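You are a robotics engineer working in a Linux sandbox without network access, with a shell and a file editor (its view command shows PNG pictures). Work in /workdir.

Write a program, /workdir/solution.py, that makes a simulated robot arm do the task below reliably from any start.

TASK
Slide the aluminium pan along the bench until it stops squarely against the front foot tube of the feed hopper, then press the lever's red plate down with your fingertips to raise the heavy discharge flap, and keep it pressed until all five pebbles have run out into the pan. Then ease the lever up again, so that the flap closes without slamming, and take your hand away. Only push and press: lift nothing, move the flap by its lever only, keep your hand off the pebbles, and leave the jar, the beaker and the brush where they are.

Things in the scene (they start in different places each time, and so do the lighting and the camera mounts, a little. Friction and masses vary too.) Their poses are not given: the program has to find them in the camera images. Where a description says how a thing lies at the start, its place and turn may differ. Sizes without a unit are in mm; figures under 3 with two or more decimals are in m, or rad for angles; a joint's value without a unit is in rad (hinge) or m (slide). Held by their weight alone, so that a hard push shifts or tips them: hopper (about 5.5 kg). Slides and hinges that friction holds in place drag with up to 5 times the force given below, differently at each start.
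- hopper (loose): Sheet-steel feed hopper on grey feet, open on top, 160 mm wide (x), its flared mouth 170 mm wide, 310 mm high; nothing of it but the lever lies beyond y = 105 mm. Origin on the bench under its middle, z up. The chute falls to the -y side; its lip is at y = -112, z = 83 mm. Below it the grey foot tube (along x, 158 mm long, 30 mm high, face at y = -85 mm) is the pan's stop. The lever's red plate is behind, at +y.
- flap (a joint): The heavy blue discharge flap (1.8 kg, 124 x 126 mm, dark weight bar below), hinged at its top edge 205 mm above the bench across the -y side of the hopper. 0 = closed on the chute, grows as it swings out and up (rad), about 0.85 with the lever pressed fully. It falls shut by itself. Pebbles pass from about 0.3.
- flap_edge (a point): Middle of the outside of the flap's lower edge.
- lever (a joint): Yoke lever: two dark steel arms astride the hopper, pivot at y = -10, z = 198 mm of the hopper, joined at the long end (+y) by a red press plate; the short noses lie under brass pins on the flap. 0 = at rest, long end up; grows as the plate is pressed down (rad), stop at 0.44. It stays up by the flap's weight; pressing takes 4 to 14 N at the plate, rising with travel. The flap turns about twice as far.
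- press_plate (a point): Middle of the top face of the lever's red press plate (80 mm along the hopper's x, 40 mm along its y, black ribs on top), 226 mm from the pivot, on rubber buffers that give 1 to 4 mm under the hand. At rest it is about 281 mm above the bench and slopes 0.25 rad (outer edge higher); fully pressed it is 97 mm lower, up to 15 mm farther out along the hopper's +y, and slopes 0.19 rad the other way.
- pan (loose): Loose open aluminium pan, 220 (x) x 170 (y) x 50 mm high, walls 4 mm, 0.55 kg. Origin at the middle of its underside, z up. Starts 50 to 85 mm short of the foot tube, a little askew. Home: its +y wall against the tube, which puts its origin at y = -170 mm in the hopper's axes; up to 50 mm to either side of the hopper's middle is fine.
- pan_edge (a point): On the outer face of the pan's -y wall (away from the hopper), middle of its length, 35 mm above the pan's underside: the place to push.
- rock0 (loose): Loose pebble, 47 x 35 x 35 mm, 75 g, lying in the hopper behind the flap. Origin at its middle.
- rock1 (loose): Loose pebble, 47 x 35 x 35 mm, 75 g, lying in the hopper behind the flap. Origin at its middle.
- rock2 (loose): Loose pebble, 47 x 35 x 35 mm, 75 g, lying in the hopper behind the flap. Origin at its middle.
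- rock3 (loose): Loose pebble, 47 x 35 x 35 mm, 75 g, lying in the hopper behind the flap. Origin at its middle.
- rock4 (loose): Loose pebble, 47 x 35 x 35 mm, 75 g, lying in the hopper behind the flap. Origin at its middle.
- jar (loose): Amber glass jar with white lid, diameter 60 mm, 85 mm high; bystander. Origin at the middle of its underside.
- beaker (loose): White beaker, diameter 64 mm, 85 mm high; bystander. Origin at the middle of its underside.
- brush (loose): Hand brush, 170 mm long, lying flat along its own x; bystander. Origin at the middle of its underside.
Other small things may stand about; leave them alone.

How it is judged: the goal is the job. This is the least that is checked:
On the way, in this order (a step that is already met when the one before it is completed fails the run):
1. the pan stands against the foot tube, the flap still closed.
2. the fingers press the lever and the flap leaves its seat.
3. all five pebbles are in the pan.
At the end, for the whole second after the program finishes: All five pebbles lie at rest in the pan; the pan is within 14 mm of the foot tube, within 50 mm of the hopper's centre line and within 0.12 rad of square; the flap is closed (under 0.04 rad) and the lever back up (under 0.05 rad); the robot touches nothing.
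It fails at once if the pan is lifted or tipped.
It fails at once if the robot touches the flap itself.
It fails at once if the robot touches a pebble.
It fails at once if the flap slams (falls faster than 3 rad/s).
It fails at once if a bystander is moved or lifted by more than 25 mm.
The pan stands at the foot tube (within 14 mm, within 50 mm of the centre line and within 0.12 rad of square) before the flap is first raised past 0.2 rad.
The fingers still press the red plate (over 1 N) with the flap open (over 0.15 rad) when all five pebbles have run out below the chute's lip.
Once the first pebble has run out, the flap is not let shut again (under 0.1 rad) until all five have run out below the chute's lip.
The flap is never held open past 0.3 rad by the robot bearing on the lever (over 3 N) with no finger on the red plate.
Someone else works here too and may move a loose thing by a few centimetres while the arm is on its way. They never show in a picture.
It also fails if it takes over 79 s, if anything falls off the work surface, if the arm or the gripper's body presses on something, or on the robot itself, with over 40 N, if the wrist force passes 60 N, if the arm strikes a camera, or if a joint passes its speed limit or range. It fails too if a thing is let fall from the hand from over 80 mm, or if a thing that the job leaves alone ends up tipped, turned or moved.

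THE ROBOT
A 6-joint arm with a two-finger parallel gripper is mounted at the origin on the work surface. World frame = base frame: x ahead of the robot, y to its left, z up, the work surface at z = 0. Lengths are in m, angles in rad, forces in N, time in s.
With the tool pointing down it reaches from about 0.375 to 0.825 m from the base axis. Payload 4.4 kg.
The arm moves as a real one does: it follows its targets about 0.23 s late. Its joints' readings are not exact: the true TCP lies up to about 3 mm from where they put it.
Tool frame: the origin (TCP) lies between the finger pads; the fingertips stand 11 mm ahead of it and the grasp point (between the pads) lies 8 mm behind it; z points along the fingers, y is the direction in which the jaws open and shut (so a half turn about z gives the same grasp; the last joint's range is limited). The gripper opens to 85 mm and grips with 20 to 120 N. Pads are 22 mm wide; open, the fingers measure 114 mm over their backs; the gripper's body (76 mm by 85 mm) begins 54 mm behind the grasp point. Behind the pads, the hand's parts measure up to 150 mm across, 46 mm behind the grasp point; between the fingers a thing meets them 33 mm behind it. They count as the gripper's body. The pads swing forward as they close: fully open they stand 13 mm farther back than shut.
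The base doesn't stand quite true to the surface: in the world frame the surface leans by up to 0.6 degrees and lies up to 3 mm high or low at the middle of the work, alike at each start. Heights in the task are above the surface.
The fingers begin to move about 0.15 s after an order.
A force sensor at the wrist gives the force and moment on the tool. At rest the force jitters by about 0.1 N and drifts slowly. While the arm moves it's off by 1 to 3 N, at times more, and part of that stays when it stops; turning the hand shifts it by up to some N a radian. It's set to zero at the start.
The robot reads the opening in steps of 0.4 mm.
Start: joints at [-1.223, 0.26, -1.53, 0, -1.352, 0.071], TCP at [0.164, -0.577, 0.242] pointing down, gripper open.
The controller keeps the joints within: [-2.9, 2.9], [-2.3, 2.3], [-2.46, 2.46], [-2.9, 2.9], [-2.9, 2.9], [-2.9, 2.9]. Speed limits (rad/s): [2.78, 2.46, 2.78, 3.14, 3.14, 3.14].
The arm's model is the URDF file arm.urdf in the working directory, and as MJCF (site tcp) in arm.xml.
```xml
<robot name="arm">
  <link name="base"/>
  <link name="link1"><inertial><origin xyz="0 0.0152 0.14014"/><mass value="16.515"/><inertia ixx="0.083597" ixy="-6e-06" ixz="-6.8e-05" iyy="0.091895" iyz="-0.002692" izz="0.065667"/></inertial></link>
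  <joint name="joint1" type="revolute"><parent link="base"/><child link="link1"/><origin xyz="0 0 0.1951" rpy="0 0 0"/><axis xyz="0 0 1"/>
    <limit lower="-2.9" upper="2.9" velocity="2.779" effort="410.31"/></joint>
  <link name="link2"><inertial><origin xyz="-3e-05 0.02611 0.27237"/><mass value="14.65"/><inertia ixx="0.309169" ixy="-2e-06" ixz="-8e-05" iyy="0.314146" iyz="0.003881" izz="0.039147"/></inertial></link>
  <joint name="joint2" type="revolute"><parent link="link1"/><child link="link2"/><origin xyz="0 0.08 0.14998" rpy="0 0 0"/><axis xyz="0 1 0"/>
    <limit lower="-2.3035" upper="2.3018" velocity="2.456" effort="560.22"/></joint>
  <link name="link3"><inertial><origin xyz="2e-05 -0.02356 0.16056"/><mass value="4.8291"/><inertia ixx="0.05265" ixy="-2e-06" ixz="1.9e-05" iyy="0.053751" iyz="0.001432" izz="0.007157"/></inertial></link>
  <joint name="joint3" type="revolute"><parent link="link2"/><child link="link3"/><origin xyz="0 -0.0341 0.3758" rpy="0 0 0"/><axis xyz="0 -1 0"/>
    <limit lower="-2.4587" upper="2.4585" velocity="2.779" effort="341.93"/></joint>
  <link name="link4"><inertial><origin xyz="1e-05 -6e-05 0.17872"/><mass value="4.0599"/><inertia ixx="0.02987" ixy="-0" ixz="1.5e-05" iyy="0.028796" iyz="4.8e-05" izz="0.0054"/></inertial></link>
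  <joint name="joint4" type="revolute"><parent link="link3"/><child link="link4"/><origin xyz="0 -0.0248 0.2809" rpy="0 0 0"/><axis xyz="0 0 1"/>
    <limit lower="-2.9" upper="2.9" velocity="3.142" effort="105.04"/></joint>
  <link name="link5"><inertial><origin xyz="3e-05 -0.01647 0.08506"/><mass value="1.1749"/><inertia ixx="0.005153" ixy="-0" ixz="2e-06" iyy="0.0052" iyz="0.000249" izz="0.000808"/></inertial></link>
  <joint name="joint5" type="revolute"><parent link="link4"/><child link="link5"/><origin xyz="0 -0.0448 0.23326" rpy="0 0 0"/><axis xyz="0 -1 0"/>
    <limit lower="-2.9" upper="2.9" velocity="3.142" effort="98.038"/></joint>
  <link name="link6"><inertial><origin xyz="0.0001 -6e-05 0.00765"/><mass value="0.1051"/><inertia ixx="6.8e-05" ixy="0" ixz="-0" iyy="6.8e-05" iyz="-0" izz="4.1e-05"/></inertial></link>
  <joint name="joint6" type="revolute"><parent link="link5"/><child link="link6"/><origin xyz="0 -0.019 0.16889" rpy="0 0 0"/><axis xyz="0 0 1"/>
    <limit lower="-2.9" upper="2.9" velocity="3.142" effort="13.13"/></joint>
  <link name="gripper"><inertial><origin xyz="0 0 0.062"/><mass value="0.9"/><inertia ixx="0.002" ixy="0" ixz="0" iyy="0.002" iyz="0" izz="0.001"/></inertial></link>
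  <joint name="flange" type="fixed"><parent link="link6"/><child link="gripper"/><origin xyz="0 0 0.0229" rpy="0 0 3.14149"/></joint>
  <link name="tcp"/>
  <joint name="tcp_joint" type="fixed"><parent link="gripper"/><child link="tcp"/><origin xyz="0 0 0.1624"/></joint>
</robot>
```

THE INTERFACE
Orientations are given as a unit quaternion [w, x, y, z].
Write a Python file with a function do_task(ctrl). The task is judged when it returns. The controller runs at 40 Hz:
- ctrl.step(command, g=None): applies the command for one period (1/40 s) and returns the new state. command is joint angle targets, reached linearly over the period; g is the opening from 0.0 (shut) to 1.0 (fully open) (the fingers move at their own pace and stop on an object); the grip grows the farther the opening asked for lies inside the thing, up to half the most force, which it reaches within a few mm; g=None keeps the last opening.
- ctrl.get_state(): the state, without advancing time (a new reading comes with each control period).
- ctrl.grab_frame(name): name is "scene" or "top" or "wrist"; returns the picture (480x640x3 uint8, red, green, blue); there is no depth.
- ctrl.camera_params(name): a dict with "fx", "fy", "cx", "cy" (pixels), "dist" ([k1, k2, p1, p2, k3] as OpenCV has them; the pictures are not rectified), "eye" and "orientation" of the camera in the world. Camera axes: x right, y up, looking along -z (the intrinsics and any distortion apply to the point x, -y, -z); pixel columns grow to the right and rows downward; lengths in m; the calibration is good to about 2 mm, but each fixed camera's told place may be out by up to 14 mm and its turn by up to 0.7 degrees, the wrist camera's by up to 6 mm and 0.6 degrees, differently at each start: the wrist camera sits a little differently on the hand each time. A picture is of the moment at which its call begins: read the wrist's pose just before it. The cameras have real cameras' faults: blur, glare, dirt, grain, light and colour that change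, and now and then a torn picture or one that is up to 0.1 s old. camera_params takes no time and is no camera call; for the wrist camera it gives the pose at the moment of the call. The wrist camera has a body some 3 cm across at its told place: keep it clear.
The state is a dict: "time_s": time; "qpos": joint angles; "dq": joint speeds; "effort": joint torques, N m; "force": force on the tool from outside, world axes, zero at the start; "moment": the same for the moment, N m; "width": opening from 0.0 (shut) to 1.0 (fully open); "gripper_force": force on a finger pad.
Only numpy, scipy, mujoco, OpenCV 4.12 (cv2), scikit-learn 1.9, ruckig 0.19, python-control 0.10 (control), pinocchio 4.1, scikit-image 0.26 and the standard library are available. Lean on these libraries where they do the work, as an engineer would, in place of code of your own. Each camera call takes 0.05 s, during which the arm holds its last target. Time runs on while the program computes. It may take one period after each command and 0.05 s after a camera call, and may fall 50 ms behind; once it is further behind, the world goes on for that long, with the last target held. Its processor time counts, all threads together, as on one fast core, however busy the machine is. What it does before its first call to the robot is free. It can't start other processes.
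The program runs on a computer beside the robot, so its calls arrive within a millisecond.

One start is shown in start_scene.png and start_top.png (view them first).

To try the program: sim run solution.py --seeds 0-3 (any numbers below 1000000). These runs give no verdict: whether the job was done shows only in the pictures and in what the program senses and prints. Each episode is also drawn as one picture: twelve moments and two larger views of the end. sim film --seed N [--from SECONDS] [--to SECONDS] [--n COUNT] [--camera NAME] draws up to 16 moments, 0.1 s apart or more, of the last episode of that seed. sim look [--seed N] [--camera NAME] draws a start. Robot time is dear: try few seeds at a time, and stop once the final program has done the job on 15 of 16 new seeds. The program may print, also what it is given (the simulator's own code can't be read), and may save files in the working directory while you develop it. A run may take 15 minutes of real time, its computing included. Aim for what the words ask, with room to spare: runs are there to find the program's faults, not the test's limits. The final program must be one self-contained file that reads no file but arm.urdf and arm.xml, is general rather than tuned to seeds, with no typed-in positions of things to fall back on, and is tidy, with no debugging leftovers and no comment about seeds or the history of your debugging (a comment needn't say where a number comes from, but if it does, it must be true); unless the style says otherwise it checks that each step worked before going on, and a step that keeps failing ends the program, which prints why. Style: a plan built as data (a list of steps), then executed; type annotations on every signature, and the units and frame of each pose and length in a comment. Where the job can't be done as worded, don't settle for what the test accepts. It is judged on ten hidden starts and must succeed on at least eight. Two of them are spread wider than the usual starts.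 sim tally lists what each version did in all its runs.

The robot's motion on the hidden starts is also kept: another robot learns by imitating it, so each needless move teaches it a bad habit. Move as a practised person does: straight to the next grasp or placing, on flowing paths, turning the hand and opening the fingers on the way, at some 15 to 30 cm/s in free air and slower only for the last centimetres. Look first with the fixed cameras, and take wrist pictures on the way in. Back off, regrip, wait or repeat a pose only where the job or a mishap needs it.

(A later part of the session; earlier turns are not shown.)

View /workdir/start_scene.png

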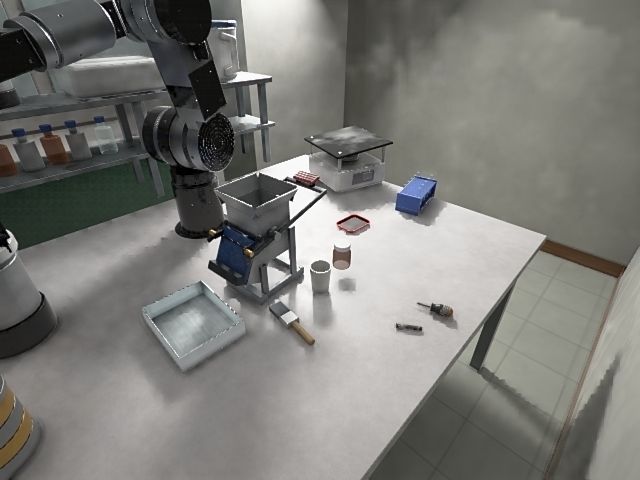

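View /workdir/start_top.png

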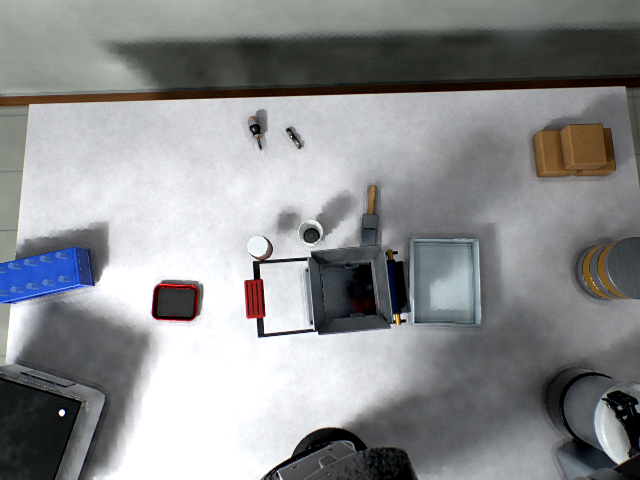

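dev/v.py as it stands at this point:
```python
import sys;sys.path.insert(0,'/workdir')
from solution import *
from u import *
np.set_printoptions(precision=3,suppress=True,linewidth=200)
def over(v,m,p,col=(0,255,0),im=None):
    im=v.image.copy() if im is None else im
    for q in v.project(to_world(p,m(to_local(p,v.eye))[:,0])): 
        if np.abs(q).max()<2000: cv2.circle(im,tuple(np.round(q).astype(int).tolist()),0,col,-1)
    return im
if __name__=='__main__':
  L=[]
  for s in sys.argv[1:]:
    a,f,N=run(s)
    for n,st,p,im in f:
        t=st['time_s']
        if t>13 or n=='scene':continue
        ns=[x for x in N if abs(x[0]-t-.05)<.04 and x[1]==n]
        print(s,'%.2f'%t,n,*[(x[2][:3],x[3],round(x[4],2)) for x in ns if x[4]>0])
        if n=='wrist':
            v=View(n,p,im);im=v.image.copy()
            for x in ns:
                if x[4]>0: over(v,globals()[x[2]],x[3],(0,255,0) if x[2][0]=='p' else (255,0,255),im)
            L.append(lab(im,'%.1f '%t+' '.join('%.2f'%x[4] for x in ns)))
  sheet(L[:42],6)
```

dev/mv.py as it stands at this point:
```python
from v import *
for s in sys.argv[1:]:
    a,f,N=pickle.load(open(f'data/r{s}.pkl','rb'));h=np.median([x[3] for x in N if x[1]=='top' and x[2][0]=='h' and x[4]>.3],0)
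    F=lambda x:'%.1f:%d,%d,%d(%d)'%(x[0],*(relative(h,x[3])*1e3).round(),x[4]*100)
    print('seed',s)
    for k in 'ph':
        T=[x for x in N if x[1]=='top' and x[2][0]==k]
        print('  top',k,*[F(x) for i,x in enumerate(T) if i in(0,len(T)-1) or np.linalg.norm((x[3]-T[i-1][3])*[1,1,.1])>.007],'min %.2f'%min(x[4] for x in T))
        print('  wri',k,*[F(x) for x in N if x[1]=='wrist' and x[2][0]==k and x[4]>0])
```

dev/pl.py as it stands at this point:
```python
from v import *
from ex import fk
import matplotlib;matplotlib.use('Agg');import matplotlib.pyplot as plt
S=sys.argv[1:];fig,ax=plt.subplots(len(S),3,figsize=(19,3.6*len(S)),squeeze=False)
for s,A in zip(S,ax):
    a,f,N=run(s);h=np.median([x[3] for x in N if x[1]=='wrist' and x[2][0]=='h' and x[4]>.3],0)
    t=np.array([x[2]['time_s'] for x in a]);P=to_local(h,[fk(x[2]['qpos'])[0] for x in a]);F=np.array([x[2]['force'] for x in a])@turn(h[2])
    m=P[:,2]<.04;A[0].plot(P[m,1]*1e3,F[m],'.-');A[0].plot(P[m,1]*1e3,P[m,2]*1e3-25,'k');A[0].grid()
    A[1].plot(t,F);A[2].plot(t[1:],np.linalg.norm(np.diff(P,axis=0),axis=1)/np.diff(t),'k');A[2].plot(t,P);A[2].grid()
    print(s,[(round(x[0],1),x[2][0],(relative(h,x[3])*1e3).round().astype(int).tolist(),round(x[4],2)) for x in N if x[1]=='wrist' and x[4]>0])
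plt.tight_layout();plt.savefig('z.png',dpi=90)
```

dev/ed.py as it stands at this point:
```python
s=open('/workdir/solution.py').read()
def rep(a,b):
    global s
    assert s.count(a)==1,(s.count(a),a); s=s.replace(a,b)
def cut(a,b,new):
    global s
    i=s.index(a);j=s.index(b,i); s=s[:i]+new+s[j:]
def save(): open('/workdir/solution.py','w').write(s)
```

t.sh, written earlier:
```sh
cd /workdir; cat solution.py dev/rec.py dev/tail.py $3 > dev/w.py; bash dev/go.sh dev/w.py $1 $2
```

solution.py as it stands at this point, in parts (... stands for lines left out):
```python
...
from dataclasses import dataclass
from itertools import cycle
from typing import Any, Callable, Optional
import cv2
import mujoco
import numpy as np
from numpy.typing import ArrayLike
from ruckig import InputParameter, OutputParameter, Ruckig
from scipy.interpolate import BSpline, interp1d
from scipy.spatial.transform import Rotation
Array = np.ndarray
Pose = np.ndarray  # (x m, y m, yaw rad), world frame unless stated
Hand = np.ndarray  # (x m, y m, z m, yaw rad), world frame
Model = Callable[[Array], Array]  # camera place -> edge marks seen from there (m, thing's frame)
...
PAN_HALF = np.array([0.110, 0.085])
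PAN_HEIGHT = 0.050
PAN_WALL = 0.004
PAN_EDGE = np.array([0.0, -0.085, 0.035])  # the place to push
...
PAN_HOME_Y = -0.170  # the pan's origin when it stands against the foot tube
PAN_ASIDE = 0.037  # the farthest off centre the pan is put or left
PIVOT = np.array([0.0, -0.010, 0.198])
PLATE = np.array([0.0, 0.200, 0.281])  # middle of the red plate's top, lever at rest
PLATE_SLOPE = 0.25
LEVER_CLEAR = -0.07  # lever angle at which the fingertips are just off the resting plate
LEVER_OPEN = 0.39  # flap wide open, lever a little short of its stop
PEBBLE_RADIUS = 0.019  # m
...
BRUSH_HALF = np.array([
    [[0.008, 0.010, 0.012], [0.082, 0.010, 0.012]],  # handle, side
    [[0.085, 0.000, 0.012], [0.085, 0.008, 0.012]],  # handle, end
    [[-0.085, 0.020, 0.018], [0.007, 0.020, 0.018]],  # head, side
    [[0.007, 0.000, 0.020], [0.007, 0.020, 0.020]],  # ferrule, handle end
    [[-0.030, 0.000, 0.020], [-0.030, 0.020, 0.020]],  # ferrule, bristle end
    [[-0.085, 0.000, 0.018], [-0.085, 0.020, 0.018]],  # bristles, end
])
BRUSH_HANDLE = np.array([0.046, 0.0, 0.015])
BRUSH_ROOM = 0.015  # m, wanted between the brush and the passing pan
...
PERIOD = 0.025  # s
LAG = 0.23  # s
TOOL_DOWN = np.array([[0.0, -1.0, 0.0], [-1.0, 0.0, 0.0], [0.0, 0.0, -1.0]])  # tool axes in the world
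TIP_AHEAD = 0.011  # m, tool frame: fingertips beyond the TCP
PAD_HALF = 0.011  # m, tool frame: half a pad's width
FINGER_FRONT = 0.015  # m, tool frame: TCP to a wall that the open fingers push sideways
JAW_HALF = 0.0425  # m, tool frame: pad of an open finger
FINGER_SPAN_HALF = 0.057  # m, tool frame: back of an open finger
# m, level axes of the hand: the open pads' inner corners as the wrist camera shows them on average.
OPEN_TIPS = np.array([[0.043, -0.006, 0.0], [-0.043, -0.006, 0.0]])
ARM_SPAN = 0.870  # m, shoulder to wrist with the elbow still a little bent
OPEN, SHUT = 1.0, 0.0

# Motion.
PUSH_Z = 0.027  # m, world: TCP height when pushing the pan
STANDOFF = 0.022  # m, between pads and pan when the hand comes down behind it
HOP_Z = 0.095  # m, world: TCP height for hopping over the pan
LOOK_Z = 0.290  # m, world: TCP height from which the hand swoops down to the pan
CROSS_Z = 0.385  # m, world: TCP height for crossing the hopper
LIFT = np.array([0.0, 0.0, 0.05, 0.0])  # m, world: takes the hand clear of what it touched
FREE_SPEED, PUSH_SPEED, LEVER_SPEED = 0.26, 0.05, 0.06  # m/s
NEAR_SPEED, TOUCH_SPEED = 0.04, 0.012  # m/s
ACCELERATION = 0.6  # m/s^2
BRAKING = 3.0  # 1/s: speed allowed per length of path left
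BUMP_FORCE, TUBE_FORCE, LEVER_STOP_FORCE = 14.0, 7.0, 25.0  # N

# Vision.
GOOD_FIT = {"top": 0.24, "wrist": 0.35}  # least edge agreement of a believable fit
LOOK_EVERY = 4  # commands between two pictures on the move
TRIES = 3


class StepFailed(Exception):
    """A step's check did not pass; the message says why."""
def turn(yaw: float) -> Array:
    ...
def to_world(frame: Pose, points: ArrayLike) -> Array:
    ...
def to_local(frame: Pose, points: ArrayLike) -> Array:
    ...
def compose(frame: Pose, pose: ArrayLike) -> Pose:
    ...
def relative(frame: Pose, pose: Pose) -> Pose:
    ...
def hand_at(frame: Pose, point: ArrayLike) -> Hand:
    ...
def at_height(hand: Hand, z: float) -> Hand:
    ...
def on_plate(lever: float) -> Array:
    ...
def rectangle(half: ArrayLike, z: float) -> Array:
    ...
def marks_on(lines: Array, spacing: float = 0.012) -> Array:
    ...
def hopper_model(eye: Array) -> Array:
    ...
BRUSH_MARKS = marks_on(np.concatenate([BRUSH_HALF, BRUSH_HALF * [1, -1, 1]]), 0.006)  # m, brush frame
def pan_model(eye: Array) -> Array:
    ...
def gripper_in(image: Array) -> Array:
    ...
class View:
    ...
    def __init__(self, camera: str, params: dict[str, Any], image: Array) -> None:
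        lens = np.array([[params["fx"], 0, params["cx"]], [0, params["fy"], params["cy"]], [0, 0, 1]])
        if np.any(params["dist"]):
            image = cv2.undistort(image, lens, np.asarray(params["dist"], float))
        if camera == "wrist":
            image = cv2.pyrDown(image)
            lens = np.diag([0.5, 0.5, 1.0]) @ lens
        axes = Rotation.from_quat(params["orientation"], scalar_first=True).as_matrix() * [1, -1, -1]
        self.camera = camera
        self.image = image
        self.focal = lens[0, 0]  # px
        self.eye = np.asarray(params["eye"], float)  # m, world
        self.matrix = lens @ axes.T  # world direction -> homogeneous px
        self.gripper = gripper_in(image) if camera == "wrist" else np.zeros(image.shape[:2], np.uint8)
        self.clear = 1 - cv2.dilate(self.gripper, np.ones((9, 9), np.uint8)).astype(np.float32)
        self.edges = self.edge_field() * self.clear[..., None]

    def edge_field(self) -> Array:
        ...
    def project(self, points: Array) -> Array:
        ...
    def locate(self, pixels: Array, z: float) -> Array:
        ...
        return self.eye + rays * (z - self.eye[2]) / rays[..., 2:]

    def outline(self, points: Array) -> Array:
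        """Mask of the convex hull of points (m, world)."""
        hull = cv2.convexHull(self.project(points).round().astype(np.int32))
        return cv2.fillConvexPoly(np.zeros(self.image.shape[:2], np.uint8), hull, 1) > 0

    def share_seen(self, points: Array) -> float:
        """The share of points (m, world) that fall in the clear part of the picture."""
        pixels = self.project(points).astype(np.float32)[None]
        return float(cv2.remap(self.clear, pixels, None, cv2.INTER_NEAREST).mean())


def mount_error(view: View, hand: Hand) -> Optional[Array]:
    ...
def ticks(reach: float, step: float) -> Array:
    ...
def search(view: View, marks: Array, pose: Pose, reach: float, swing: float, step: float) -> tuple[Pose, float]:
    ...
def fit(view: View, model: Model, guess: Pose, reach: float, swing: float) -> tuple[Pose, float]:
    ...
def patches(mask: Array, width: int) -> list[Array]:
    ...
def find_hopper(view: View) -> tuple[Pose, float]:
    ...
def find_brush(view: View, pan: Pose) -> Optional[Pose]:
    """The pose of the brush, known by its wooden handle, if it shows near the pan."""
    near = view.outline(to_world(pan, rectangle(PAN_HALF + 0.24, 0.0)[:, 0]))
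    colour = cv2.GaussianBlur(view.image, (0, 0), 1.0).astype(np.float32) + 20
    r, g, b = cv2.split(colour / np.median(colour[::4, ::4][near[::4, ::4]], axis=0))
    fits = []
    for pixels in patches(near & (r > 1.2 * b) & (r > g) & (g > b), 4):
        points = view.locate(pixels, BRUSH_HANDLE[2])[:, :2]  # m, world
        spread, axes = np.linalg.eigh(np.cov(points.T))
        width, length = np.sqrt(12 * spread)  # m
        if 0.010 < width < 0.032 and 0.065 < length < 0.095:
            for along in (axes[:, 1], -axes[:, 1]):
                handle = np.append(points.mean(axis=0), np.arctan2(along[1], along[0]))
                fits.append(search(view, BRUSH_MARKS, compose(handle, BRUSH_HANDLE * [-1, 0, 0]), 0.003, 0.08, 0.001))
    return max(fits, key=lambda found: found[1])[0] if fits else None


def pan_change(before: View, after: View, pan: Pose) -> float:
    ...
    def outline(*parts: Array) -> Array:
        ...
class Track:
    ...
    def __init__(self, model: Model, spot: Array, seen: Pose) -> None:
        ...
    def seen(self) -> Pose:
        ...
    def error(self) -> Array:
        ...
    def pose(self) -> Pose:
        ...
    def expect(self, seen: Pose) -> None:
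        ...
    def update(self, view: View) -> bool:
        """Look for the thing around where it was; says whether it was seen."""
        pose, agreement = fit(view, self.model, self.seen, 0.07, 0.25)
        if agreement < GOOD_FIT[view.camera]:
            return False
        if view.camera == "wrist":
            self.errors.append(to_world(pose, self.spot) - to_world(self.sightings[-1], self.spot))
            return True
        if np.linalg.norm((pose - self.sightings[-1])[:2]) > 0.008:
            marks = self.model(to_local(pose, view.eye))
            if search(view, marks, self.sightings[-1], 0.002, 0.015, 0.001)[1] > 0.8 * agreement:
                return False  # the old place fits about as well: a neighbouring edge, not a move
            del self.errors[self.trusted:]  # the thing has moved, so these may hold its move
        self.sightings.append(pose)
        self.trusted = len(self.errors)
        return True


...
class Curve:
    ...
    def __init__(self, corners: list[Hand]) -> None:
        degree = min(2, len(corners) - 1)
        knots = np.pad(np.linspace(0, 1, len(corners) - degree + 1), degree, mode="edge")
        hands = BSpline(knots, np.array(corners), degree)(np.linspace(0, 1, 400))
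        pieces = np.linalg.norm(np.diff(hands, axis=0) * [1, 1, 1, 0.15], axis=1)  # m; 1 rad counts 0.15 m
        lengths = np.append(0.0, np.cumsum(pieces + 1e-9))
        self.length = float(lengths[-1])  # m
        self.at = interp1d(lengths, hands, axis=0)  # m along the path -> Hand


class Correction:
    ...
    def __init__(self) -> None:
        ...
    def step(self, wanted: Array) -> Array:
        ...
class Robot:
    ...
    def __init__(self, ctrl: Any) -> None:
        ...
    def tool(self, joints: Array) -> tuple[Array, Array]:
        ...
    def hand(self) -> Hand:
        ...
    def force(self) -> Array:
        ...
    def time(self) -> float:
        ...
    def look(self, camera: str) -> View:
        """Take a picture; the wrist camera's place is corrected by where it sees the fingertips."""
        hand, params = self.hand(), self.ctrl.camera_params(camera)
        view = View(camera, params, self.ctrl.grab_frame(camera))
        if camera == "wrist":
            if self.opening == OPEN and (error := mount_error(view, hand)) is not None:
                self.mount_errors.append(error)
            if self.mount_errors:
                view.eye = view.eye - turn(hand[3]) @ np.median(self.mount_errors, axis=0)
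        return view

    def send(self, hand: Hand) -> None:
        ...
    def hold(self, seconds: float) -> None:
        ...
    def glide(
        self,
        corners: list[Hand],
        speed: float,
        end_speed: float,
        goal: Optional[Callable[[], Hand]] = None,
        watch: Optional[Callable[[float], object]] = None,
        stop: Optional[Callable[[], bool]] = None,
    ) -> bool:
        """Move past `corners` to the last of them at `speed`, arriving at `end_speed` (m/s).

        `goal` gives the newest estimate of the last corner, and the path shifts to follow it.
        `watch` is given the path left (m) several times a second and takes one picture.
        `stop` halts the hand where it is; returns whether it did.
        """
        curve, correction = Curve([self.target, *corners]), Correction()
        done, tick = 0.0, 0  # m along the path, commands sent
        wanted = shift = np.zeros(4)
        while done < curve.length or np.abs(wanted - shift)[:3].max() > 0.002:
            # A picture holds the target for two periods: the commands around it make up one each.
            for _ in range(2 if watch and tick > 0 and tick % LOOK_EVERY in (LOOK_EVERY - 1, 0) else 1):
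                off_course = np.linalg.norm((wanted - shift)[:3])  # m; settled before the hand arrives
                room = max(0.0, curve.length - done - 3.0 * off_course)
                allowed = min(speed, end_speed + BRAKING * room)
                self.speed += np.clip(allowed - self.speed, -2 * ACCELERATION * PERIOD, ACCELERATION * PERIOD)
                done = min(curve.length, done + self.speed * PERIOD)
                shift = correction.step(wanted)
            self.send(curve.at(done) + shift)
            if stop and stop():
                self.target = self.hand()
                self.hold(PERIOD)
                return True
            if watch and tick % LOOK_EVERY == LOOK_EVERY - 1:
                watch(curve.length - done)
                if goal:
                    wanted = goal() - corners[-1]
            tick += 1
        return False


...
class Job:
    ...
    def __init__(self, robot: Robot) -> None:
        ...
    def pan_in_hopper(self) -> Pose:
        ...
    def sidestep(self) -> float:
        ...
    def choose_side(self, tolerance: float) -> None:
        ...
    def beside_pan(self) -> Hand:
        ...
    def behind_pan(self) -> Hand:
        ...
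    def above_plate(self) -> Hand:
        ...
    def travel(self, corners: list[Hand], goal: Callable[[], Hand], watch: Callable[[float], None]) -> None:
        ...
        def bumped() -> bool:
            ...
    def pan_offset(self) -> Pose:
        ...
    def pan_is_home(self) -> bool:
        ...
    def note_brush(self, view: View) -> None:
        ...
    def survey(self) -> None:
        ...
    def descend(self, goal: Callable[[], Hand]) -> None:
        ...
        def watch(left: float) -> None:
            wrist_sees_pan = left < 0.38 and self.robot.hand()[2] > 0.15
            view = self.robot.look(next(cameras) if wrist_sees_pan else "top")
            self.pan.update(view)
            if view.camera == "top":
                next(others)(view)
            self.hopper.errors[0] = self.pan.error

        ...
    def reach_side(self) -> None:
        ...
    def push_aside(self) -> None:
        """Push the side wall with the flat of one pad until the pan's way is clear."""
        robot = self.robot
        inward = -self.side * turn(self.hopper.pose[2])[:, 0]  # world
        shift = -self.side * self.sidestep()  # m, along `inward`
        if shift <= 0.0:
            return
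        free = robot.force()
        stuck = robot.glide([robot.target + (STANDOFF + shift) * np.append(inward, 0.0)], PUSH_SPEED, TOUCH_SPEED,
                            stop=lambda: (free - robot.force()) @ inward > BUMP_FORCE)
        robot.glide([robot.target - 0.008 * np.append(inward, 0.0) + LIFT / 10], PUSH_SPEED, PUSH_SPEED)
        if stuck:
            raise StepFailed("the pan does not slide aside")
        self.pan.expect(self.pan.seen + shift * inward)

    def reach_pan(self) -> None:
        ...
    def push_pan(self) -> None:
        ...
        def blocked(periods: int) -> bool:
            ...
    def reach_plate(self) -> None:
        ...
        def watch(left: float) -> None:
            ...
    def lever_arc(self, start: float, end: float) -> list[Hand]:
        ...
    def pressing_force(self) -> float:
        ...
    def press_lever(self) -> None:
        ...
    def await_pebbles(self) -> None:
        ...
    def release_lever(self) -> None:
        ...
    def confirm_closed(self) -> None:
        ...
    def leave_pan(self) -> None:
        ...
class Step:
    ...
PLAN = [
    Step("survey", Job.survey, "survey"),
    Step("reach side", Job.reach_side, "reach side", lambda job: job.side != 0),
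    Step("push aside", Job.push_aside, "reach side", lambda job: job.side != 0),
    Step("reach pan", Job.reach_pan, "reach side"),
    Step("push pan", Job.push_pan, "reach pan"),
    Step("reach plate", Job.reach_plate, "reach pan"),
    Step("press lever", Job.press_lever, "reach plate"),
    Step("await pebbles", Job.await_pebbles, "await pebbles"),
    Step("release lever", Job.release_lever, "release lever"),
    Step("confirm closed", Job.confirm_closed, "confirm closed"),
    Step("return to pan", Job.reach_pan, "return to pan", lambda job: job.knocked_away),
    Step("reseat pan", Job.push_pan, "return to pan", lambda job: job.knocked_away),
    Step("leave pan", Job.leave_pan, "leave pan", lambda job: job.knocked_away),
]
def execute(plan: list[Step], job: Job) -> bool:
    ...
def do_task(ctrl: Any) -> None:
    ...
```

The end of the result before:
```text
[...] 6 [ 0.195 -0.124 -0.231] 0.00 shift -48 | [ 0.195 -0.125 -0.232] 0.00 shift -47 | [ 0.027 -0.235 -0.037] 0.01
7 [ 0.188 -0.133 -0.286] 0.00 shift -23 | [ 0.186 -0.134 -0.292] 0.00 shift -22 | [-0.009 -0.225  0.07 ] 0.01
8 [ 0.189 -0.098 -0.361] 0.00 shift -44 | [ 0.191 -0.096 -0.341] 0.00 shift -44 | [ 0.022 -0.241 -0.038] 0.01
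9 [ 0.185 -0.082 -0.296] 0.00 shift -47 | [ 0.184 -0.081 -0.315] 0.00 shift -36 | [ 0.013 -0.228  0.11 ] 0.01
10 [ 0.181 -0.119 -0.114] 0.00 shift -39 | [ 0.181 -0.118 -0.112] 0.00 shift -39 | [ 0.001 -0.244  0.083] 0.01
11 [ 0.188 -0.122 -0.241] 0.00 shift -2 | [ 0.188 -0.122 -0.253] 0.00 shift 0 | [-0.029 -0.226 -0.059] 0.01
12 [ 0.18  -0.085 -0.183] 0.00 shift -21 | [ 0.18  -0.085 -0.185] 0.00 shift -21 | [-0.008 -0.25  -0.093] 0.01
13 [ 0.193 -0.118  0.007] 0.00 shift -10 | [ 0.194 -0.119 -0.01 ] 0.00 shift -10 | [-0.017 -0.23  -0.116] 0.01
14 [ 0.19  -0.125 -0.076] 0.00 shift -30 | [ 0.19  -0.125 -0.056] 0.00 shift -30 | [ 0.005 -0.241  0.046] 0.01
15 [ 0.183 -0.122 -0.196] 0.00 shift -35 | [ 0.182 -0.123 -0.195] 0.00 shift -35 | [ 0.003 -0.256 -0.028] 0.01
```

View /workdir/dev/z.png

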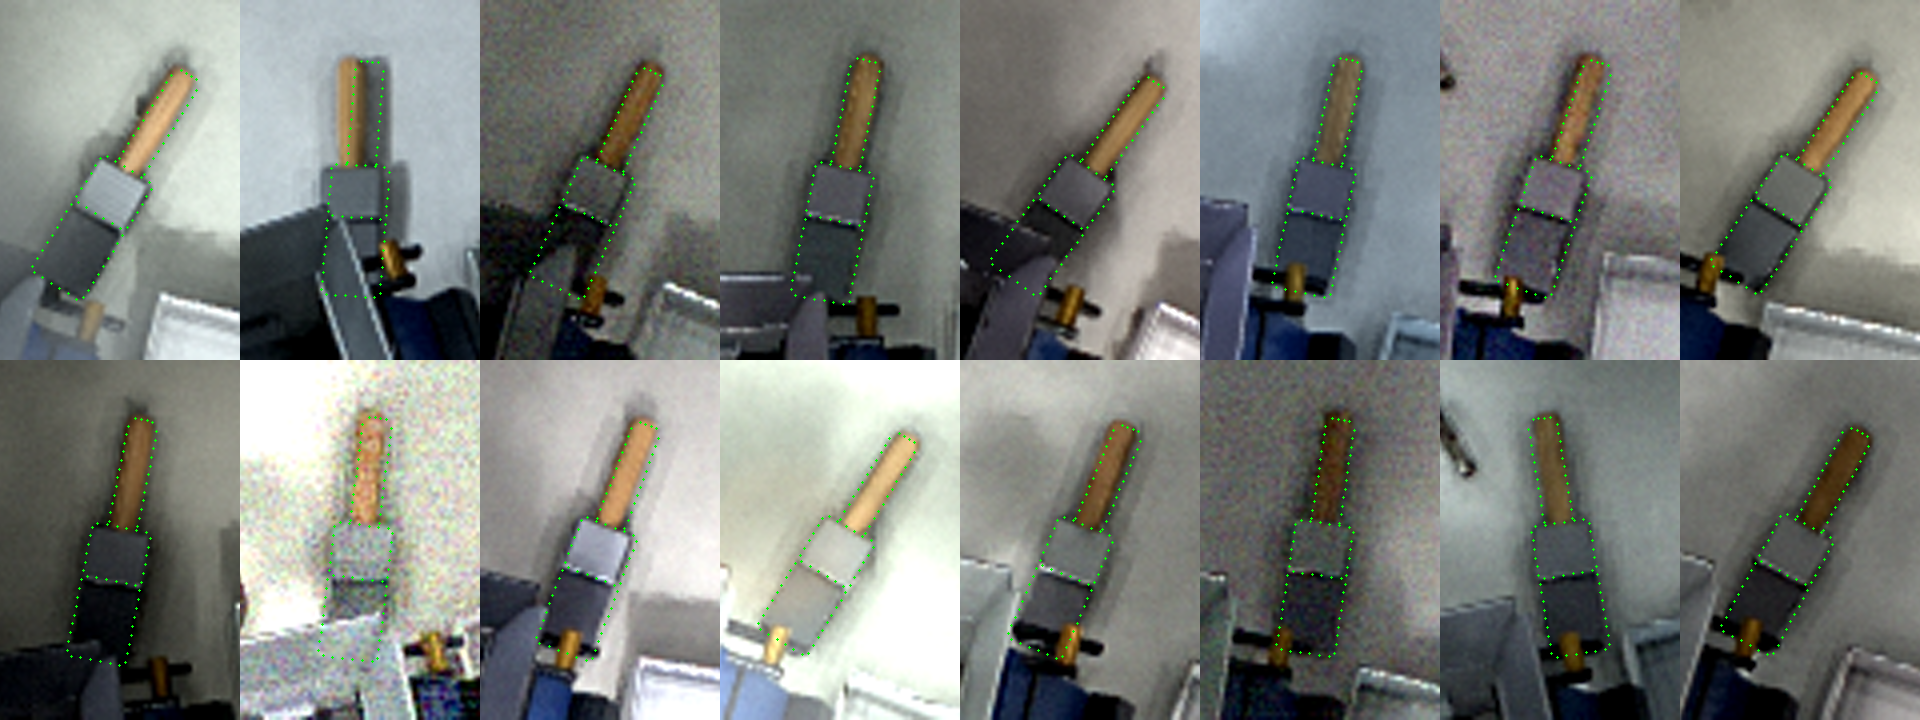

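```bash
cd /workdir/dev; sed -i 's/0.003, 0.08, 0.001/0.002, 0.025, 0.001/' ../solution.py; cat > chk.py <<'E'
from v import *
L=[]
def rect(v,h):
    X,Y=np.meshgrid(np.arange(.30,-.18,-.0015),np.arange(.08,-.34,-.0015),indexing='ij')
    im=cv2.remap(v.image,v.project(to_world(h,np.stack([X,Y,X*0+.03],-1))).astype('f4'),None,cv2.INTER_CUBIC);return (255*cv2.normalize(im.astype('f4'),None,0,1,cv2.NORM_MINMAX).clip(0,1)**.65).astype('u1')
for s in sys.argv[1:]:
    a,f,N=run(s);h=np.median([x[3] for x in N if x[1]=='top' and x[2][0]=='h' and x[4]>.3],0);T=[x for x in f if x[0]=='top']
    V=[View('top',t[0][2],np.mean([x[3] for x in t],0).astype('u1')) for t in(T[:3],T[-3:])];p=compose(h,[0,-.2,0]);B=[find_brush(v,p) for v in V]
    H=[fit(v,hopper_model,h,.05,.1)[0] for v in V]
    print(s,'brush',None if B[0] is None else relative(h,B[0]),'moved',None if B[0] is None or B[1] is None else relative(*B),'hopper moved',relative(*H),'pan',relative(h,fit(V[1],pan_model,p,.07,.2)[0]))
    L+=[lab(rect(v,h),s) for v in V]
sheet(L,6 if len(L)<20 else 8,'z2.png')
E
bash t.sh 6,10,14 | grep -v -e drawn -e release ; python3 mv.py 6 10 14; python3 chk.py 6 10 14; python3 pl.py 6 10 14 >/dev/null
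```

View /workdir/dev/z2.png

View /workdir/dev/z.png

```text
seed 6: ran (20.93 s, 0.23 s of it while the program computed)
  peaks (forces smoothed over 0.04 s; joint_speed as a share of its limit): {'wrist_N': 17.41, 'joint_speed': 0.2}
  printed:
    survey        t=0.1 hop [ 0.59   0.123 -0.074] pan [ 0.027 -0.065 -0.037] tcp [-0.373 -0.729  0.242] F [0. 0. 0.]
    reach side    t=4.2 hop [ 0.589  0.129 -0.07 ] pan [ 0.025 -0.067 -0.049] tcp [ 0.115 -0.237  0.027] F [2.7 2.8 2.8]
    push aside    t=6.0 hop [ 0.589  0.129 -0.07 ] pan [-0.022 -0.067 -0.049] tcp [ 0.054 -0.237  0.032] F [2.6 0.9 1.7]
    reach pan     t=7.4 hop [ 0.588  0.129 -0.07 ] pan [-0.022 -0.072 -0.007] tcp [-0.025 -0.366  0.027] F [1.2 1.6 2.3]
    push pan      t=10.2 hop [ 0.588  0.129 -0.07 ] pan [-0.025  0.     0.   ] tcp [-0.025 -0.281  0.027] F [ 5.2 13.6  4.5]
    reach plate   t=13.8 hop [ 0.595  0.127 -0.088] pan [-0.018 -0.001  0.042] tcp [-0.     0.194  0.31 ] F [ 4.1 10.1  2. ]
    press lever   t=15.7 hop [ 0.595  0.127 -0.088] pan [-0.018 -0.001  0.042] tcp [0.    0.216 0.207] F [ 4.   5.6 12.9]
    await pebbles t=16.7 hop [ 0.595  0.127 -0.088] pan [-0.018 -0.001  0.042] tcp [0.    0.216 0.207] F [ 2.5  5.  13.5]
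    confirm closed t=19.4 hop [ 0.595  0.126 -0.088] pan [-0.017 -0.006  0.053] tcp [-0.     0.195  0.36 ] F [1.  0.5 0.4]
    Done.
    change [6.39, 2.32, 6.23, 0.58, 6.22, 0.0, 6.19, 0.0]
seed 10: ran (25.92 s, 0.24 s of it while the program computed)
  peaks (forces smoothed over 0.04 s; joint_speed as a share of its limit): {'wrist_N': 16.09, 'joint_speed': 0.24}
  printed:
    survey        t=0.1 hop [ 0.538  0.    -0.237] pan [ 0.001 -0.074  0.088] tcp [-0.228 -0.649  0.242] F [0. 0. 0.]
    reach side    t=4.2 hop [ 0.548 -0.006 -0.215] pan [-0.023 -0.069 -0.032] tcp [ 0.066 -0.241  0.027] F [1.8 1.7 2.1]
    push aside    t=5.3 hop [ 0.548 -0.006 -0.215] pan [-0.034 -0.069 -0.032] tcp [ 0.04  -0.241  0.032] F [7.7 3.2 4.3]
    reach pan     t=7.2 hop [ 0.548 -0.005 -0.219] pan [-0.028 -0.074  0.078] tcp [-0.021 -0.37   0.027] F [1.3 1.6 1.7]
    'reach pan' failed: the pan is not lined up with its way to the tube. Going back to 'reach side'.
    reach side    t=8.6 hop [ 0.548 -0.006 -0.219] pan [-0.028 -0.074  0.078] tcp [ 0.062 -0.244  0.027] F [1.5 2.4 2.5]
    push aside    t=9.7 hop [ 0.548 -0.006 -0.219] pan [-0.043 -0.074  0.078] tcp [ 0.033 -0.244  0.032] F [1.  1.2 1.1]
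    reach pan     t=11.9 hop [ 0.547 -0.005 -0.223] pan [-0.034 -0.075  0.07 ] tcp [-0.028 -0.371  0.027] F [2.5 1.7 1.6]
    push pan      t=15.5 hop [ 0.547 -0.005 -0.223] pan [-0.028 -0.     0.   ] tcp [-0.029 -0.273  0.027] F [ 4.7 14.6  2.4]
    reach plate   t=19.0 hop [ 0.538  0.002 -0.243] pan [-0.024 -0.005  0.004] tcp [0.    0.193 0.31 ] F [ 2.4 10.   2.5]
    press lever   t=20.9 hop [ 0.538  0.002 -0.243] pan [-0.024 -0.005  0.004] tcp [0.    0.216 0.207] F [ 5.1  6.2 11.9]
    await pebbles t=21.7 hop [ 0.538  0.002 -0.243] pan [-0.024 -0.005  0.004] tcp [0.    0.216 0.207] F [ 3.7  5.6 13.2]
    confirm closed t=24.4 hop [ 0.538  0.002 -0.243] pan [-0.027 -0.006 -0.017] tcp [0.    0.194 0.36 ] F [0.9 0.9 0.9]
    Done.
    change [8.7, 4.24, 8.48, 0.12, 8.49, 0.0]
seed 14: ran (20.22 s, 0.3 s of it while the program computed)
  peaks (forces smoothed over 0.04 s; joint_speed as a share of its limit): {'wrist_N': 12.48, 'joint_speed': 0.19}
  printed:
    survey        t=0.2 hop [0.581 0.091 0.245] pan [ 0.005 -0.071  0.046] tcp [-0.567 -0.547  0.242] F [0. 0. 0.]
    reach side    t=4.4 hop [0.579 0.083 0.223] pan [ 0.014 -0.071  0.068] tcp [ 0.105 -0.241  0.027] F [2.4 2.4 1.7]
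    push aside    t=6.0 hop [0.579 0.083 0.223] pan [-0.02  -0.071  0.068] tcp [ 0.057 -0.241  0.032] F [2.3 1.3 2.1]
    reach pan     t=7.3 hop [0.582 0.083 0.235] pan [-0.025 -0.07   0.056] tcp [-0.021 -0.366  0.027] F [1.6 2.7 2.2]
    push pan      t=10.0 hop [0.582 0.083 0.235] pan [-0.021  0.     0.   ] tcp [-0.021 -0.283  0.027] F [ 1.4 13.   1.9]
    reach plate   t=13.6 hop [0.586 0.081 0.243] pan [-0.022 -0.005 -0.008] tcp [0.    0.194 0.31 ] F [ 3.2 12.   2.2]
    press lever   t=15.5 hop [0.586 0.081 0.243] pan [-0.022 -0.005 -0.008] tcp [-0.     0.216  0.207] F [2.2 6.7 9.8]
    await pebbles t=16.0 hop [0.586 0.081 0.243] pan [-0.022 -0.005 -0.008] tcp [-0.     0.216  0.207] F [2.9 6.3 9.9]
    confirm closed t=18.8 hop [0.586 0.081 0.243] pan [-0.024 -0.009  0.006] tcp [-0.     0.194  0.36 ] F [0.5 0.5 0.4]
    Done.
    change [4.1, 0.11, 3.72, 0.04]
3 run

seed 6
  top p 0.1:25,-236,-41(40) 3.7:66,-208,-96(18) 3.9:18,-228,53(17) 4.0:84,-210,-111(15) 4.2:16,-227,79(15) 6.2:7,-217,12(15) 6.5:8,-230,39(17) 6.6:-19,-244,-67(24) 6.8:-84,-241,-25(22) 6.9:-27,-243,-17(20) 13.2:-25,-171,24(39) 19.4:-24,-176,35(38) min 0.15
  wri p 2.5:39,-225,-52(43) 2.6:28,-230,-27(43) 3.0:30,-226,-67(40) 3.1:22,-232,-45(47) 3.4:22,-233,-36(43) 3.5:21,-234,-47(40)
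  top h 0.1:-1,0,-4(41) 12.5:4,-65,18(12) 13.2:0,-1,-4(22) 13.5:0,0,-4(32) min 0.12
  wri h 12.6:5,-44,32(19) 12.8:5,7,-8(37) 12.9:5,5,-13(41) 13.1:5,5,-13(48) 13.4:4,3,-18(43) 13.7:6,2,-3(38) 19.4:6,3,17(40)
seed 10
  top p 0.1:-7,-245,70(45) 3.0:16,-243,66(31) 3.1:23,-241,75(25) 3.3:47,-234,117(22) 3.4:-25,-241,-3(24) 4.2:-41,-239,-38(23) 5.5:4,-207,-87(24) 5.8:-6,-237,111(24) 5.9:-21,-243,84(28) 6.1:-34,-258,-28(24) 6.2:-34,-177,-24(19) 6.4:-21,-227,253(20) 6.5:-27,-245,97(24) 8.2:-27,-252,78(22) 8.4:-67,-246,50(26) 8.5:-55,-241,4(25) 9.9:-95,-241,-37(24) 10.2:-18,-242,76(25) 10.3:-32,-244,81(29) 10.5:-73,-249,78(26) 10.6:-100,-258,111(20) 10.8:-35,-244,67(23) 18.5:-32,-174,-19(41) 24.4:-34,-174,-41(43) min 0.19
  wri p 1.8:3,-251,66(44) 1.9:-1,-249,83(41) 2.2:7,-245,70(44) 2.4:0,-254,79(47) 2.7:6,-249,66(43) 2.8:-1,-250,79(45)
  top h 0.1:-3,0,-18(43) 0.1:129,-26,1552(21) 0.3:-3,0,-18(43) 3.6:0,0,4(43) 8.2:-7,-1,-32(42) 8.5:0,0,0(43) 18.8:-3,0,-23(31) min 0.21
  wri h 17.9:0,4,8(29) 18.0:1,8,-1(38) 18.2:1,1,5(37) 18.3:2,-1,4(43) 18.6:1,1,-3(45) 18.9:1,2,2(48) 24.4:-1,3,10(42)
seed 14
  top p 0.2:9,-241,57(43) 3.3:16,-192,-277(22) 3.8:12,-318,-73(14) 3.9:14,-310,-59(15) 4.1:18,-232,-28(15) 4.2:13,-229,61(16) 6.1:42,-234,-256(19) 6.4:-16,-232,28(15) 6.6:-35,-167,-153(19) 6.7:-3,-184,145(14) 6.9:-30,-241,46(16) 7.0:-22,-242,28(22) 13.0:-18,-175,1(42) 18.7:-20,-179,14(38) min 0.14
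  wri p 2.6:10,-249,43(47) 2.7:10,-249,39(50) 3.0:24,-244,39(46) 3.2:10,-248,47(44) 3.5:9,-247,50(42) 3.6:3,-247,47(42)
  top h 0.1:120,-385,-1768(18) 0.1:251,194,-1742(16) 0.1:2,0,11(47) 13.6:1,0,4(39) min 0.17
  wri h 12.4:3,-9,3(39) 12.5:4,13,-4(43) 12.7:3,-6,-9(41) 12.8:2,-10,-4(48) 13.1:2,-12,0(51) 13.4:3,-11,4(51) 18.8:3,-10,17(45)
6 brush [ 0.193 -0.126 -0.232] moved [ 0.002  0.001 -0.012] hopper moved [0.    0.001 0.022] pan [-0.023 -0.176  0.037]
10 brush [ 0.175 -0.123 -0.13 ] moved [-0.     0.001 -0.013] hopper moved [ 0.    -0.     0.018] pan [-0.034 -0.175 -0.042]
14 brush [ 0.192 -0.124 -0.065] moved [ 0.001 -0.     0.001] hopper moved [-0.002 -0.001  0.003] pan [-0.02  -0.179  0.018]
```

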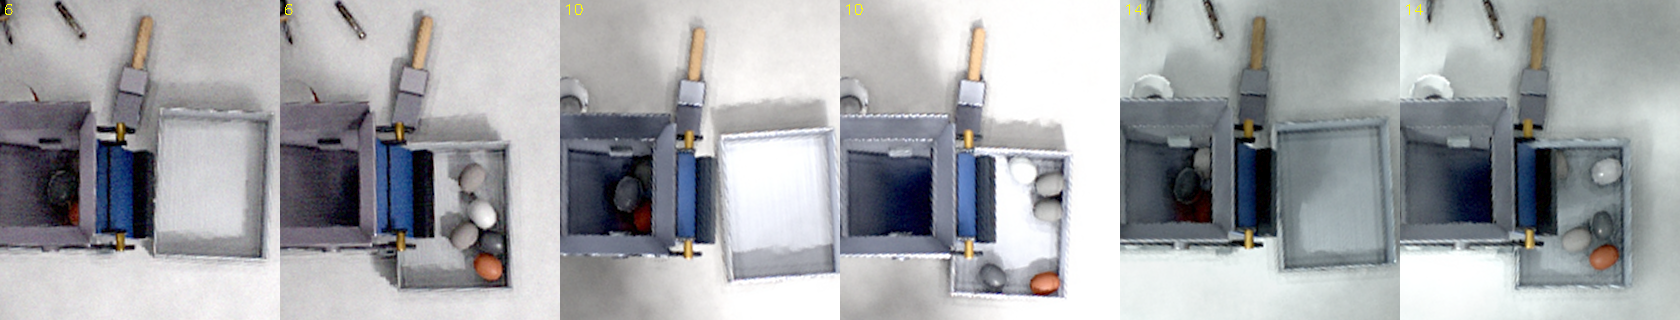

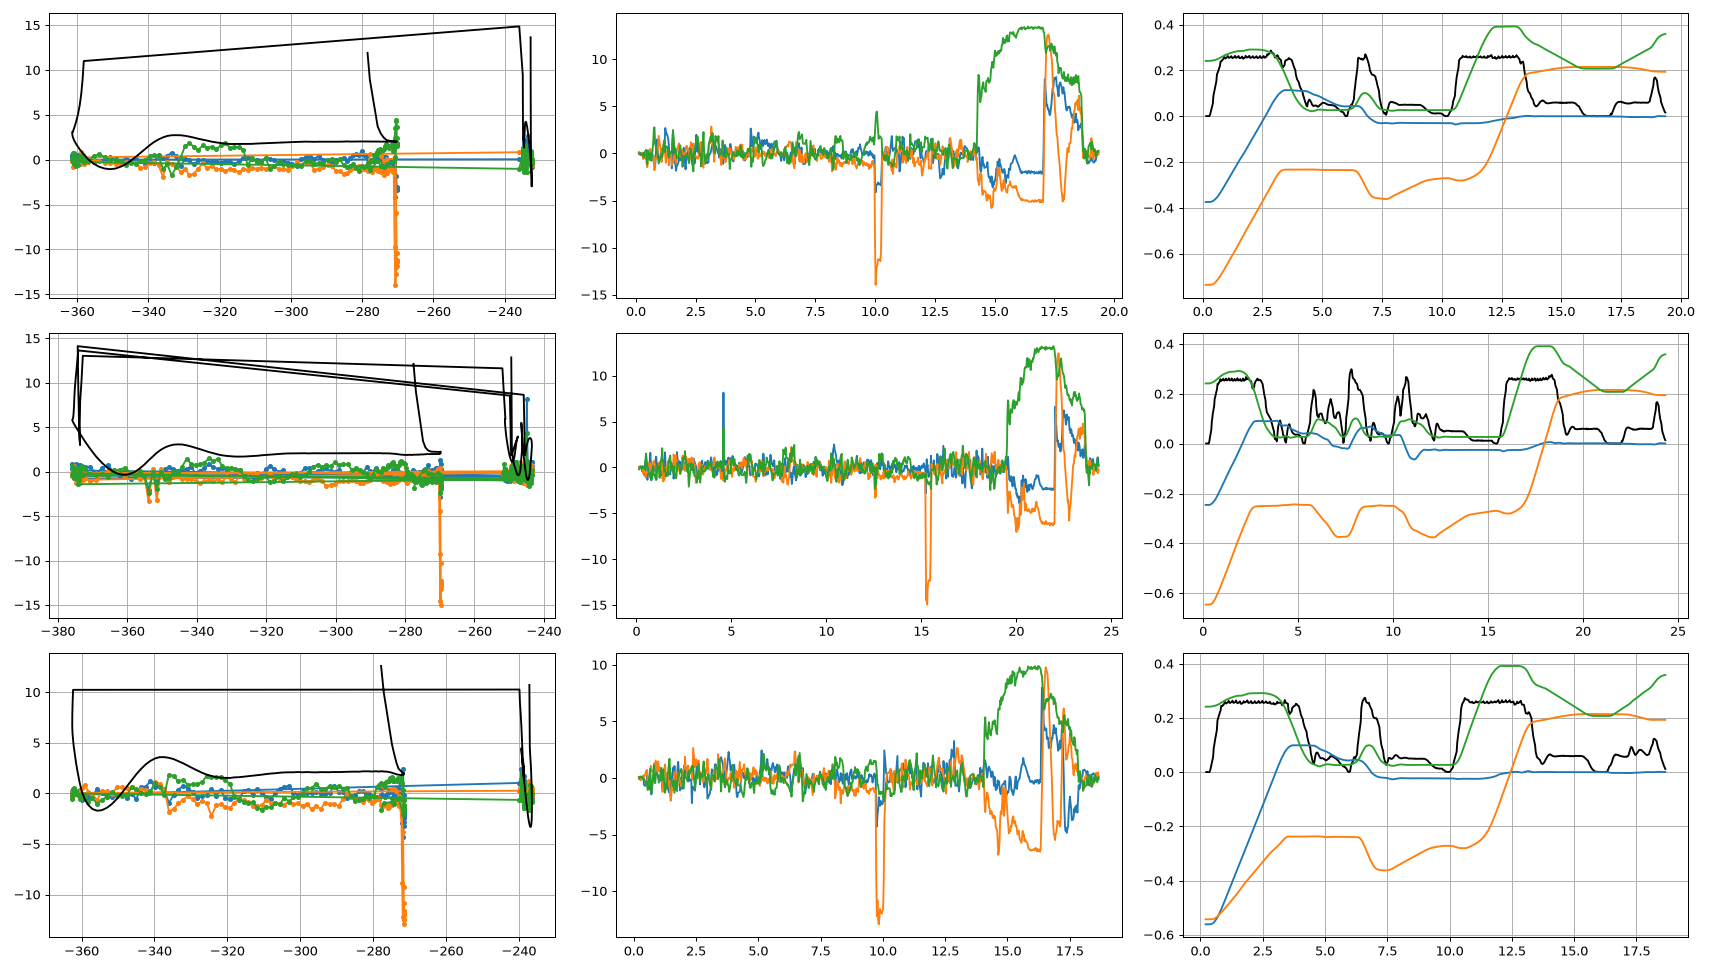

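```bash
cd /workdir/dev; python3 - <<'E'
from ed import *
rep('    def share_seen','''    def hide(self, points: Array, radii: ArrayLike) -> None:
        """Ignore what lies behind rods of `radii` (m) that join `points` (m, world)."""
        pixels = self.project(points).round().astype(int).tolist()
        depths = (points - self.eye) @ self.matrix[2]  # m
        for i, radius in enumerate(radii):
            width = 2 * radius * self.focal / max(0.1, depths[i : i + 2].mean())  # px
            cv2.line(self.clear, pixels[i], pixels[i + 1], 0.0, round(width))
        self.edges *= self.clear[..., None]

    def share_seen''')
cut('        """Take a picture; the wrist','        if camera == "wrist":\n            if self.opening','''        """Take a picture: a top view leaves out the arm, a wrist view is trued by the fingertips."""
        hand, params = self.hand(), self.ctrl.camera_params(camera)
        arm = np.array([*(self.data.body(name).xpos for name in ARM_RODS), hand[:3]])  # m, world
        view = View(camera, params, self.ctrl.grab_frame(camera))
        if camera == "top":
            view.hide(arm, list(ARM_RODS.values()))
''')
rep('OPEN, SHUT =','# m: radius of a rod that covers the arm from each of these bodies to the next, and last to the TCP.\nARM_RODS = {"link4": 0.075, "link5": 0.075, "gripper": 0.060}\nOPEN, SHUT =')
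cut('        if np.linalg.norm((pose - self.sightings[-1])[:2]) > 0.008:','        self.sightings.append(pose)','''        moved = np.linalg.norm((pose - self.sightings[-1])[:2]) > 0.008
        marks = self.model(to_local(pose, view.eye))
        if view.share_seen(to_world(pose, marks[:, 0])) < 0.85:
            # A partly hidden thing can fit a neighbouring edge: believe only a plain move.
            old, new = (search(view, marks, at, 0.003, 0.02, 0.001)[1] for at in (self.seen, pose))
            if old > 0.65 * new or new < 0.2:
                return False
        if moved:
            del self.errors[self.trusted:]  # these may hold the move
''')
rep('"top": 0.24','"top": 0.25')
rep('''                if goal:
                    wanted = goal() - corners[-1]''','''                if goal and np.linalg.norm((goal() - corners[-1] - wanted) * HAND_SCALE) > 0.003:
                    wanted = goal() - corners[-1]''')
rep('* [1, 1, 1, 0.15], axis=1)  # m; 1 rad counts 0.15 m','* HAND_SCALE, axis=1)  # m')
rep('LIFT = ','HAND_SCALE = np.array([1.0, 1.0, 1.0, 0.15])  # makes a change of Hand a length: 1 rad counts 0.15 m\nLIFT = ')
rep('''        stuck = robot.glide([robot.target + (STANDOFF + shift) * np.append(inward, 0.0)], PUSH_SPEED, TOUCH_SPEED,
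                            stop=lambda: (free - robot.force()) @ inward > BUMP_FORCE)''','''        end = self.beside_pan() + (STANDOFF + shift) * np.append(inward, 0.0)
        stuck = robot.glide([end], PUSH_SPEED, TOUCH_SPEED, stop=lambda: (free - robot.force()) @ inward > BUMP_FORCE)''')
rep('self.robot.hand()[2] > 0.15','self.robot.hand()[2] > 0.14')
save()
E
cat > e10.py <<'E'
from v import *
import time
class C:
    def get_state(s):return s.f[1]
    def camera_params(s,n):return s.f[2]
    def grab_frame(s,n):return s.f[3]
L=[]
for s in (10,6,14,11,9,1,2):
    a,f,N=run(s);c=C();c.f=f[0];R=Robot(c);p0=[x[3] for x in N if x[2][0]=='p'][0];o=[]
    for x in f:
        if x[0]=='top' and 2<x[1]['time_s']<4.3:
            c.f=x;t=time.process_time();v=R.look('top');T=Track(pan_model,PAN_EDGE,p0);u=T.update(v);t=time.process_time()-t
            T2=Track(pan_model,PAN_EDGE,p0+[.025,.02,0]);u2=T2.update(v);e=lambda T:np.linalg.norm((T.sightings[-1]-p0)[:2])*1e3
            o.append('z%.2f s%.1f %s/%s|'%(R.hand()[2],v.share_seen(to_world(p0,pan_model(v.eye)[:,0])),'%.0f'%e(T) if u else '-','%.0f'%e(T2) if u2 else '-'))
            im=cv2.pyrDown((v.image*(.5+.5*v.clear[...,None])+[60,0,0]*(1-v.clear[...,None])).astype('u1'))
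            if len(o)==2:L.append(im)
    L.append(im);print(s,*o,t)
sheet(L[:12],4)
E
python3 e10.py
```

View /workdir/dev/z.png

```text
10 z0.29 s1.0 0/0| z0.26 s0.4 -/-| z0.16 s0.2 -/-| z0.12 s0.1 -/-| z0.09 s0.1 -/-| z0.06 s0.1 -/-| z0.05 s0.1 -/-| z0.03 s0.1 -/-| z0.03 s0.1 -/-| z0.03 s0.1 -/-| z0.03 s0.1 -/-| 0.006714805000000101
6 z0.29 s1.0 1/1| z0.29 s1.0 1/1| z0.28 s0.5 -/-| z0.24 s0.0 -/-| z0.13 s0.1 -/-| z0.10 s0.2 -/-| z0.07 s0.2 -/-| z0.05 s0.2 -/-| 0.006775165999999944
14 z0.29 s1.0 0/0| z0.29 s1.0 0/0| z0.29 s1.0 1/1| z0.29 s0.6 -/-| z0.26 s0.0 -/-| z0.16 s0.2 -/-| z0.13 s0.2 -/-| z0.09 s0.2 -/-| z0.06 s0.2 -/-| 0.0065734649999997785
11 z0.23 s1.0 -/-| z0.16 s0.7 -/18| z0.12 s0.7 81/16| z0.08 s0.7 -/13| z0.06 s0.7 -/14| z0.05 s0.6 -/14| z0.04 s0.6 -/18| 0.019386374999999845
9 z0.24 s0.8 -/1| z0.17 s0.7 -/-| z0.13 s0.7 -/-| z0.09 s0.7 -/-| z0.07 s0.7 -/-| z0.05 s0.7 -/-| 0.020859467000000187
1 z0.29 s1.0 0/0| z0.29 s1.0 0/0| z0.23 s0.6 -/2| z0.17 s0.6 -/1| z0.13 s0.6 -/1| z0.10 s0.6 -/1| z0.07 s0.6 -/1| z0.04 s0.6 -/1| 0.02648041000000001
2 z0.18 s1.0 0/0| z0.14 s1.0 2/2| z0.10 s0.9 3/3| z0.07 s0.8 2/2| z0.05 s0.8 -/2| 0.026098489999999863
```

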